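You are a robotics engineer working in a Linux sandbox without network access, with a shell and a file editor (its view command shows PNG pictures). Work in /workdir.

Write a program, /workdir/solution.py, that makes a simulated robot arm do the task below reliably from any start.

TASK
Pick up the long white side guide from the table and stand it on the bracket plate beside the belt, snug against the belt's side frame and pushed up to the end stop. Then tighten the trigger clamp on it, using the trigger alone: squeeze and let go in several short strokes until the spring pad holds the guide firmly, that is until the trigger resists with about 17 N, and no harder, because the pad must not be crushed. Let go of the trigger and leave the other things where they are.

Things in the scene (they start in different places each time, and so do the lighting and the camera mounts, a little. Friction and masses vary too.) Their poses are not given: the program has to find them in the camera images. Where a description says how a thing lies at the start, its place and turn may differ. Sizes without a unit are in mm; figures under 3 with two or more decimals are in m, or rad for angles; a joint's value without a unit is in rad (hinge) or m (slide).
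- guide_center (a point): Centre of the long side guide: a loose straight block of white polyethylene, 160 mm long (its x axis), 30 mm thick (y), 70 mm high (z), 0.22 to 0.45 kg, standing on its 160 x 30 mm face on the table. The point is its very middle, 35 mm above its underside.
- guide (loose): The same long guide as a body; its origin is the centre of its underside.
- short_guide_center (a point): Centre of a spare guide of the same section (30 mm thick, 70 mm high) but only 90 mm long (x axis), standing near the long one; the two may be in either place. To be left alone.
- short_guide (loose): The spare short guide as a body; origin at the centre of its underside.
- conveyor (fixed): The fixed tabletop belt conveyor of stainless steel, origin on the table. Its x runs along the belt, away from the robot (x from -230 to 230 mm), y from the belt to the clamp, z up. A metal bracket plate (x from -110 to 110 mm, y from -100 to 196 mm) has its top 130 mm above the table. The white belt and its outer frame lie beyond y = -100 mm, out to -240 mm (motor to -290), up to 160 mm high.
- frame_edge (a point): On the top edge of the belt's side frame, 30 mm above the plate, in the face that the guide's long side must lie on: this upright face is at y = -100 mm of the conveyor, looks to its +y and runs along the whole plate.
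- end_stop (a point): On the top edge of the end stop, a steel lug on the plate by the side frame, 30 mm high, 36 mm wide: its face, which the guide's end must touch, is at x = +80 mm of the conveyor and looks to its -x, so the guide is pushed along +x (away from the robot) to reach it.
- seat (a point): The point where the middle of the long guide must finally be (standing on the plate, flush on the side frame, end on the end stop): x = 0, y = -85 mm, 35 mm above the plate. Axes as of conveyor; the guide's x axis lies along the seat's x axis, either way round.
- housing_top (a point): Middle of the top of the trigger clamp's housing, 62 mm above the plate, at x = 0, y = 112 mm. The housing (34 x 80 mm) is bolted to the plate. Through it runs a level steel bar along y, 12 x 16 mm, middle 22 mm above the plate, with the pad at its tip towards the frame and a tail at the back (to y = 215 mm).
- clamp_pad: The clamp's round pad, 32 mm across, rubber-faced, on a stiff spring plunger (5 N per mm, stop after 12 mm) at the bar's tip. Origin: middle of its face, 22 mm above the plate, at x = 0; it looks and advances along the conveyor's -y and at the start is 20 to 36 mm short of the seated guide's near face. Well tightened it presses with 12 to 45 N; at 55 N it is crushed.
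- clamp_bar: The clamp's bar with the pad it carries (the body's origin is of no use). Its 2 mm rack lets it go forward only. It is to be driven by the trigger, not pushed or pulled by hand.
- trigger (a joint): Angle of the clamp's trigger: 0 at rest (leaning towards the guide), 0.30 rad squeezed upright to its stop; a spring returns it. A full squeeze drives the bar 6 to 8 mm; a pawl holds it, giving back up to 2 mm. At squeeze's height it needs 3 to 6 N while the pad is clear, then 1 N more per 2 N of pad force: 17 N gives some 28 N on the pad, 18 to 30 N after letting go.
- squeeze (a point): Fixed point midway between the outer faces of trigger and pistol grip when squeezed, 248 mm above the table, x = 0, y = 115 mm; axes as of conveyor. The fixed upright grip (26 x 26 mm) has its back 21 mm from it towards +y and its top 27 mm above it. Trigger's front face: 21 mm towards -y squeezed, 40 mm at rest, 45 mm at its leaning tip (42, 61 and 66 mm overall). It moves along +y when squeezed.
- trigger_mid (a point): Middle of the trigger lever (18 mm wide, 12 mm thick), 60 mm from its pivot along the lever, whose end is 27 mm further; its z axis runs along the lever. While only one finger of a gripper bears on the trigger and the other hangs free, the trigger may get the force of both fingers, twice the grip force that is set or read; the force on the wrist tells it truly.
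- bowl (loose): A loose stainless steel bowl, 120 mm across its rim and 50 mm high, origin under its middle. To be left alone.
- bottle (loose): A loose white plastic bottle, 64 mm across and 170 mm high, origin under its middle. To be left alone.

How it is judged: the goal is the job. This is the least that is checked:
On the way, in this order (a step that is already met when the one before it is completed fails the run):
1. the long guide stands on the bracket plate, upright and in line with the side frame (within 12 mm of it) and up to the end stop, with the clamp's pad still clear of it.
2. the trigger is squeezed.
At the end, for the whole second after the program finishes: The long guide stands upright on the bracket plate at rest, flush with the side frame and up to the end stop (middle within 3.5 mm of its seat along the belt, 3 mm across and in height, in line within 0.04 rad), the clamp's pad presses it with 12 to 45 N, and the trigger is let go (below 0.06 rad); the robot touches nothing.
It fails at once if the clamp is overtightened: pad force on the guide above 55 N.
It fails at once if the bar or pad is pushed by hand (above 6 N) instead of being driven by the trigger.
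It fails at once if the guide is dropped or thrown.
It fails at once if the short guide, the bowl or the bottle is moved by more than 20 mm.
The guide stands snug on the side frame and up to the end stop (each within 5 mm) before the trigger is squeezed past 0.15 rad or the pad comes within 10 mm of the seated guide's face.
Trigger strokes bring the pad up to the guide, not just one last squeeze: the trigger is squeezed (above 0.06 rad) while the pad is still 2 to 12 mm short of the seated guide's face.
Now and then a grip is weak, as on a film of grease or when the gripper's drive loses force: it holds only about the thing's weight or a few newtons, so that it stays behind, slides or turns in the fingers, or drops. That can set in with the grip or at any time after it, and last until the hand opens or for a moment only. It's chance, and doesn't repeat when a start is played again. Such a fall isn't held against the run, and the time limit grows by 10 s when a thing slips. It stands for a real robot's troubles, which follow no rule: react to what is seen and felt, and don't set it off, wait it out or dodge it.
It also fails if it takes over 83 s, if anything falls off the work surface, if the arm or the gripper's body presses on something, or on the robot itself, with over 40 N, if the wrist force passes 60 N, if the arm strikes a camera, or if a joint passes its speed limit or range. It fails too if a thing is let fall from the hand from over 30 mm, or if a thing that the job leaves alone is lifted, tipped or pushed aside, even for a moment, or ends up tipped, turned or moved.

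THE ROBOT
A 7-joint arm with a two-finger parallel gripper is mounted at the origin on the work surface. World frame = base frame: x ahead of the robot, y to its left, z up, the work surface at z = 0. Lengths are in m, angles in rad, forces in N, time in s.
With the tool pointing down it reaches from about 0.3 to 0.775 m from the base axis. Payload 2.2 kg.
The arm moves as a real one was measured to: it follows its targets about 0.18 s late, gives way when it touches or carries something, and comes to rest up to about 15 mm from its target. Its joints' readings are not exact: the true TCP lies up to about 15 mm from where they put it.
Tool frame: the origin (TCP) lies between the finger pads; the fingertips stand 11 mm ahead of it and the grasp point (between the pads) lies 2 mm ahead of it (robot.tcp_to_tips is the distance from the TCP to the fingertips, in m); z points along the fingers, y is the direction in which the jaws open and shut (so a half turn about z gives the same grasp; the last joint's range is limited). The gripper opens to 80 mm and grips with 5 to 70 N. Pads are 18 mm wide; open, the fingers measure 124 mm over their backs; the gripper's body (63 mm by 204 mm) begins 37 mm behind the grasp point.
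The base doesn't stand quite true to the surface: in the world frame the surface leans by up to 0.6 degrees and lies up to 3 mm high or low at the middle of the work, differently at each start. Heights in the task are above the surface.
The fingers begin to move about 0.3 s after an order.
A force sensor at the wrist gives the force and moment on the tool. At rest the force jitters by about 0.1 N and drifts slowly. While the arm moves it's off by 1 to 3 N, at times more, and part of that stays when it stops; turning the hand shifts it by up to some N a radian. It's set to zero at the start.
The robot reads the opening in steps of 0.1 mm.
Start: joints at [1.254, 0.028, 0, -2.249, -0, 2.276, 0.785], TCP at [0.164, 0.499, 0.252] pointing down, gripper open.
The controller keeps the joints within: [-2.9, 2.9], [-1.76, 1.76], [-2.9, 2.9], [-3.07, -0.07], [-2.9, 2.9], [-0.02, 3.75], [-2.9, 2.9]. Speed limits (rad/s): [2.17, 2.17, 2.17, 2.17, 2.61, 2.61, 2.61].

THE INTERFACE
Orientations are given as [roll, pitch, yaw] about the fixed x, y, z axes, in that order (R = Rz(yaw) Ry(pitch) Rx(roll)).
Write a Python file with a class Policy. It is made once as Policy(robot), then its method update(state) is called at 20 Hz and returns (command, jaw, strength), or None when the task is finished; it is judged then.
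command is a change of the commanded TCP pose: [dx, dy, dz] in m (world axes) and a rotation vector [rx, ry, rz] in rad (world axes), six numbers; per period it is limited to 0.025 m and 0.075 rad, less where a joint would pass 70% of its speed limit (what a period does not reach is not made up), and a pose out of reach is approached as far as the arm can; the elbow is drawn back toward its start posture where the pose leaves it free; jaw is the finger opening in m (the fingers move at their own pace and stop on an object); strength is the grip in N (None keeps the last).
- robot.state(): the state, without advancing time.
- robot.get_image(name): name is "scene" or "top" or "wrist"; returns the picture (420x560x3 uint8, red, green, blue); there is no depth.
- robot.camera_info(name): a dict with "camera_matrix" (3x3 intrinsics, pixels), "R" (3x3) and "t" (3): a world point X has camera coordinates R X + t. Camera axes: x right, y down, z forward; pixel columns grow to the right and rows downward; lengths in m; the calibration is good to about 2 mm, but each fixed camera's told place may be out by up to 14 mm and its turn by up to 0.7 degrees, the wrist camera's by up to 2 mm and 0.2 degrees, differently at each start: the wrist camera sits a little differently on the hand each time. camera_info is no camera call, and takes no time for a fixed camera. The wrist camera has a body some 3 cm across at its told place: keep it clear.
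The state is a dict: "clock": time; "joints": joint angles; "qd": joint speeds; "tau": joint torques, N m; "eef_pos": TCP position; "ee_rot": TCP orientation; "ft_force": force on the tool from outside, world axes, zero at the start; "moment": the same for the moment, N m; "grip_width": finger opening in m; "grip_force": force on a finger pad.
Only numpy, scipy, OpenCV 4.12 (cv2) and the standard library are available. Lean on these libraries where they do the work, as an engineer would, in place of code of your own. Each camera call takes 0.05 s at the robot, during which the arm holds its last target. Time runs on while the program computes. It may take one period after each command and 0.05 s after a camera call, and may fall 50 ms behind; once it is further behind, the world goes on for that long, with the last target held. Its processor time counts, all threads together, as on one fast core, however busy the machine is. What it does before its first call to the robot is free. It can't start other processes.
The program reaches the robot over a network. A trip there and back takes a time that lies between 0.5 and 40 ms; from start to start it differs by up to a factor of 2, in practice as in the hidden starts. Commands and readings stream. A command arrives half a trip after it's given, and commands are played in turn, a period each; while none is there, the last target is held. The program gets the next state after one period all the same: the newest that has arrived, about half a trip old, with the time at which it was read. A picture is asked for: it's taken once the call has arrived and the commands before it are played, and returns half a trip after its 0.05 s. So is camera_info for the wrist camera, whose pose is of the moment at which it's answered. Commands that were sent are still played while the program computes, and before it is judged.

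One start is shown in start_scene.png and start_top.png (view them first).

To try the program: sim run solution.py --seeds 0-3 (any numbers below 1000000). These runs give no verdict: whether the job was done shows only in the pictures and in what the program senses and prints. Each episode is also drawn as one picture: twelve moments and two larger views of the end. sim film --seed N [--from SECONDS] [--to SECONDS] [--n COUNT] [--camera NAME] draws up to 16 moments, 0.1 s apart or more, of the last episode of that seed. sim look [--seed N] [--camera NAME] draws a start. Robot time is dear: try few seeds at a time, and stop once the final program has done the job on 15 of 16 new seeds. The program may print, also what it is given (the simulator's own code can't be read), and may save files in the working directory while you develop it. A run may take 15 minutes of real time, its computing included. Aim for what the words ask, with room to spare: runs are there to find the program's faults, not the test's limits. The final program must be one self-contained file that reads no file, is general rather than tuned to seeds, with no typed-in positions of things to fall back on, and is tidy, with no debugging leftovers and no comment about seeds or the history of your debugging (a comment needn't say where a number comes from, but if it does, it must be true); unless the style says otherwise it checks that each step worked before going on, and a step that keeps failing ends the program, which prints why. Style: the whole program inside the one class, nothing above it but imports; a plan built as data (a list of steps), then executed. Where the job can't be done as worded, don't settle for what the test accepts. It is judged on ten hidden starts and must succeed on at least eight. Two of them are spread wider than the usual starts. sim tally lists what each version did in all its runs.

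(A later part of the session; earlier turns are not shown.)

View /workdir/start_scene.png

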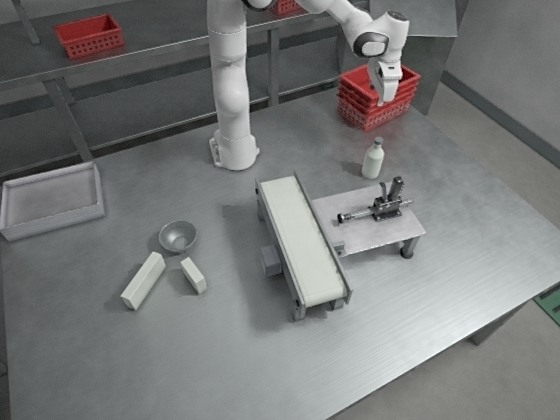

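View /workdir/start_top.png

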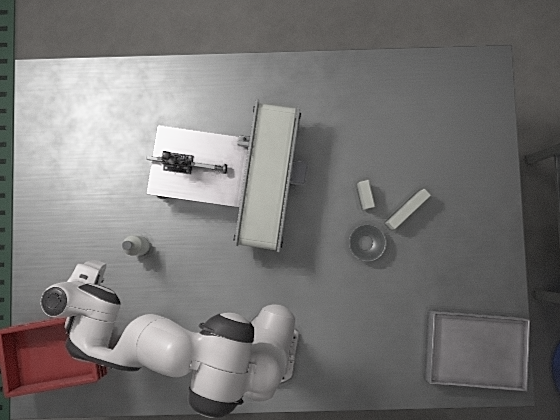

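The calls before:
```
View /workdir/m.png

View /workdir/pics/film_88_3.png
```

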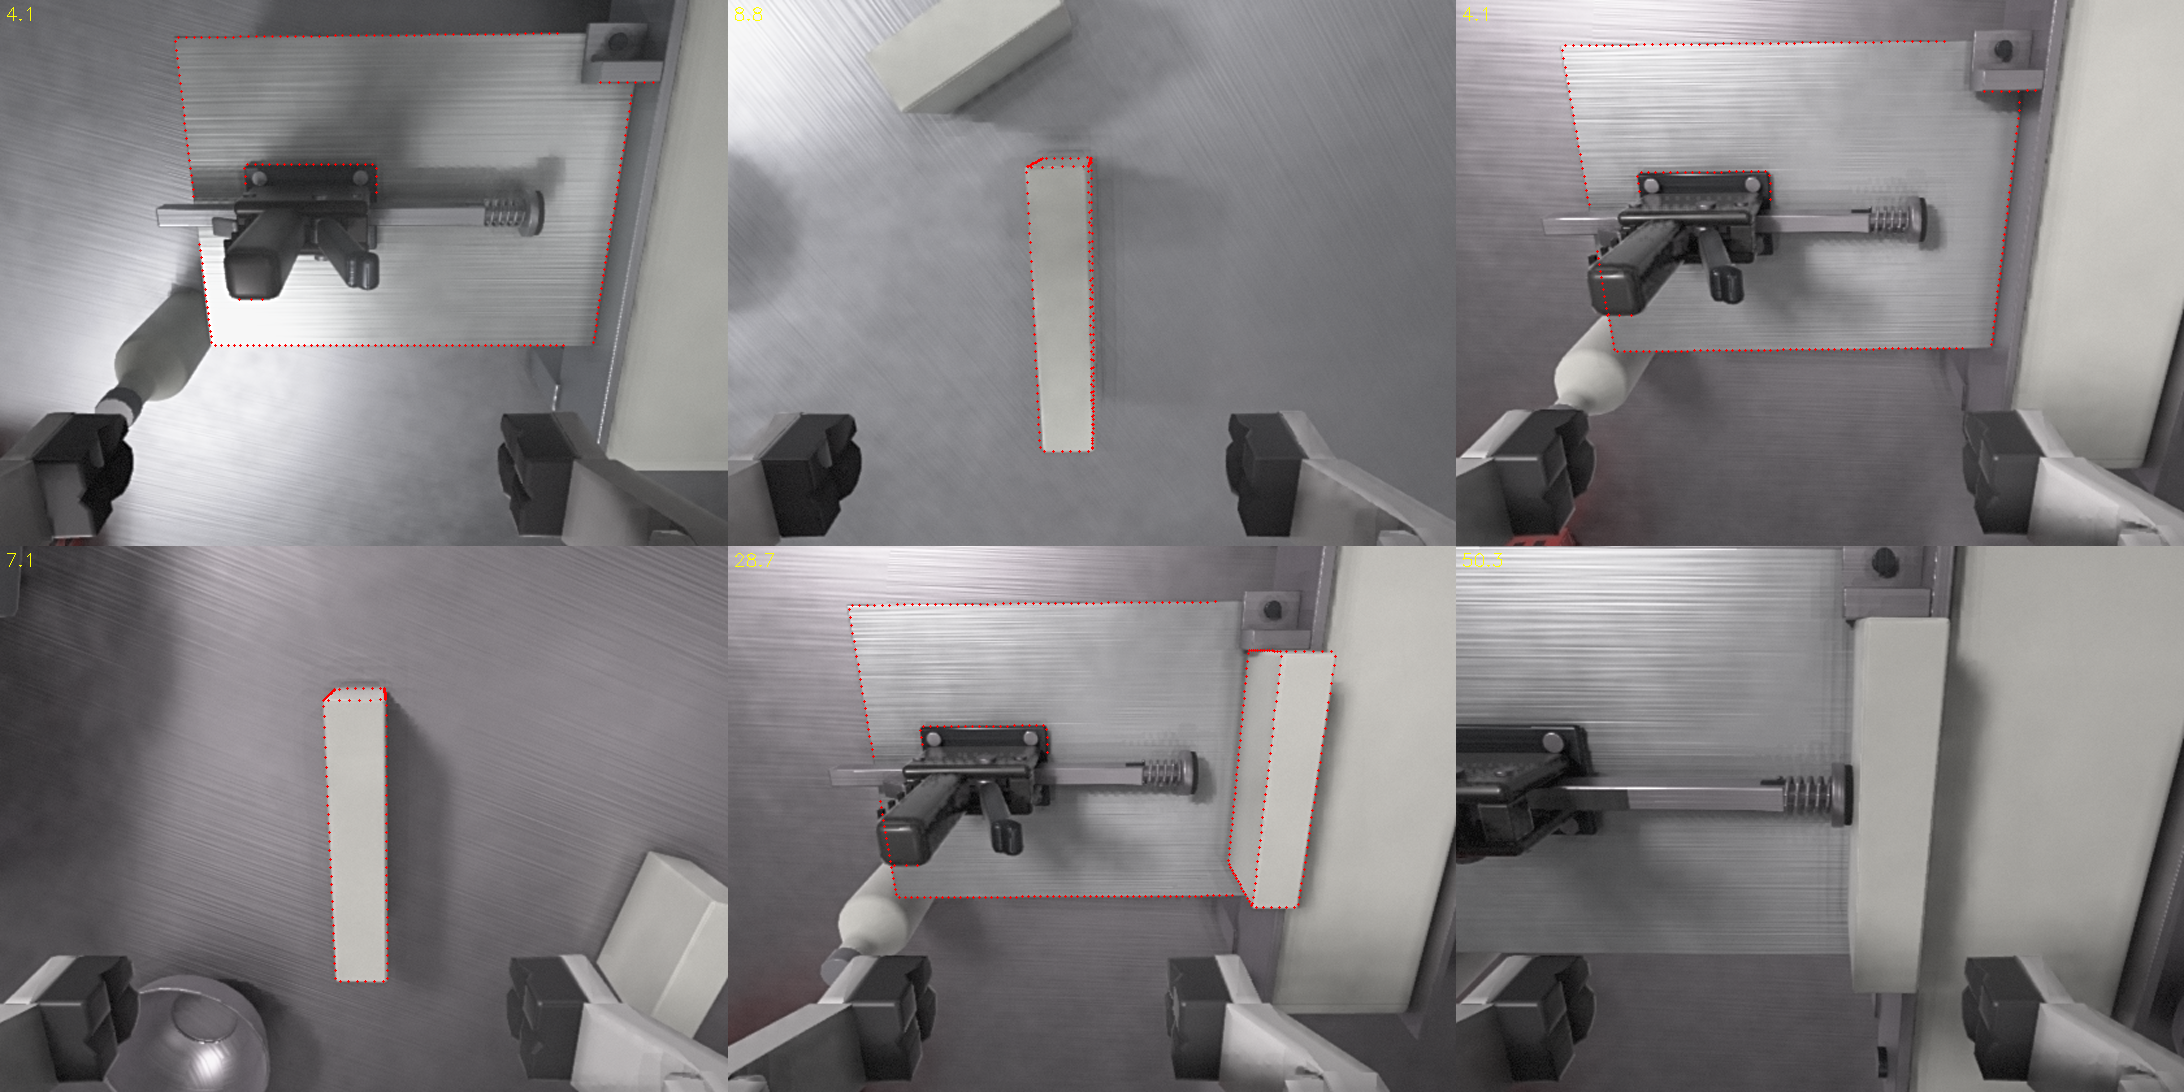

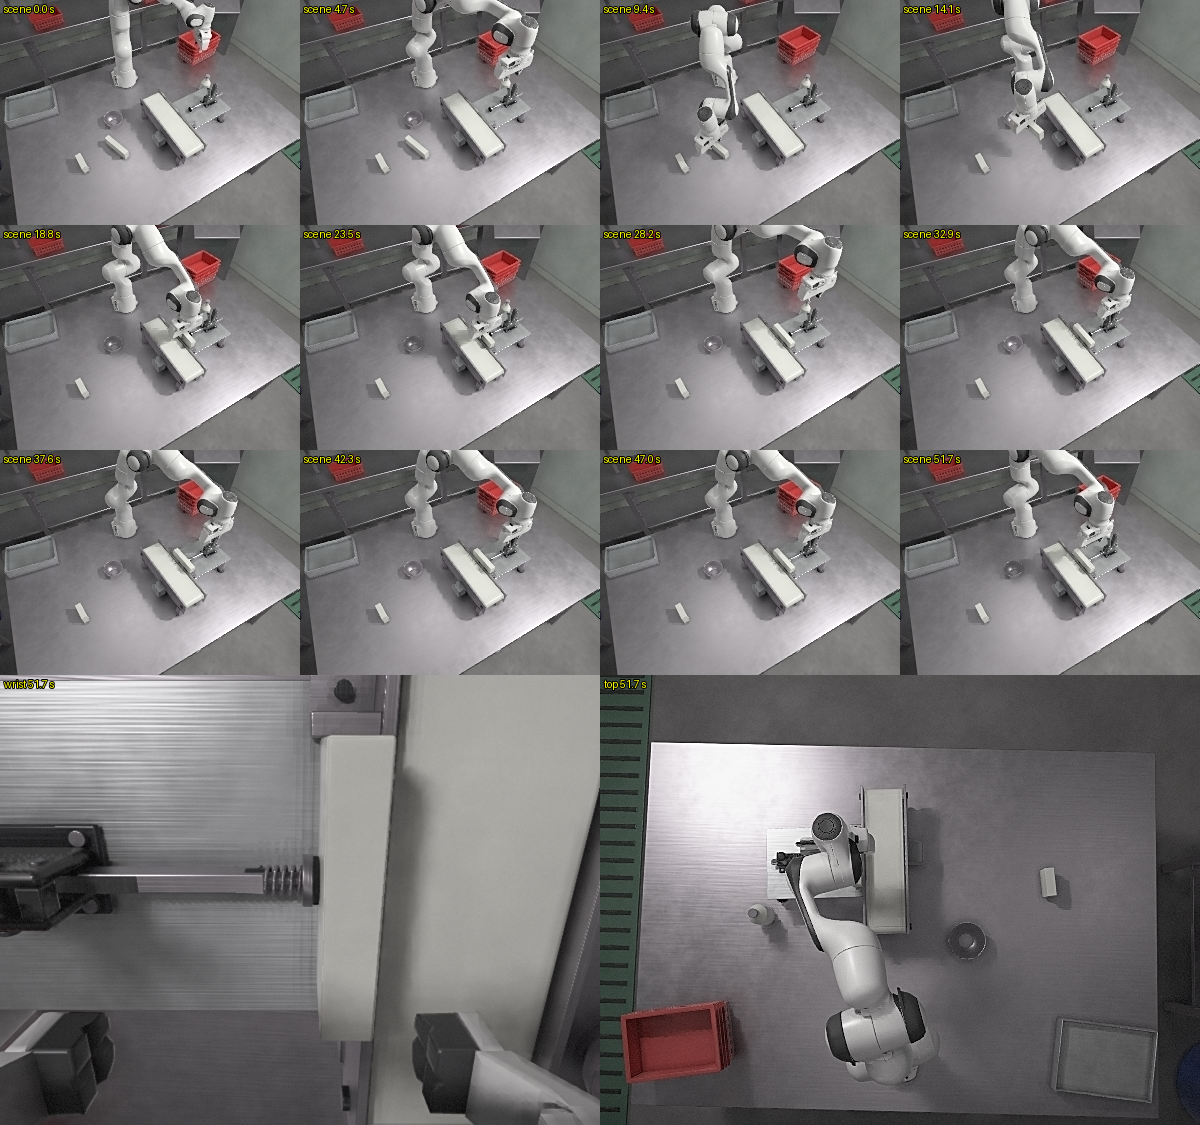

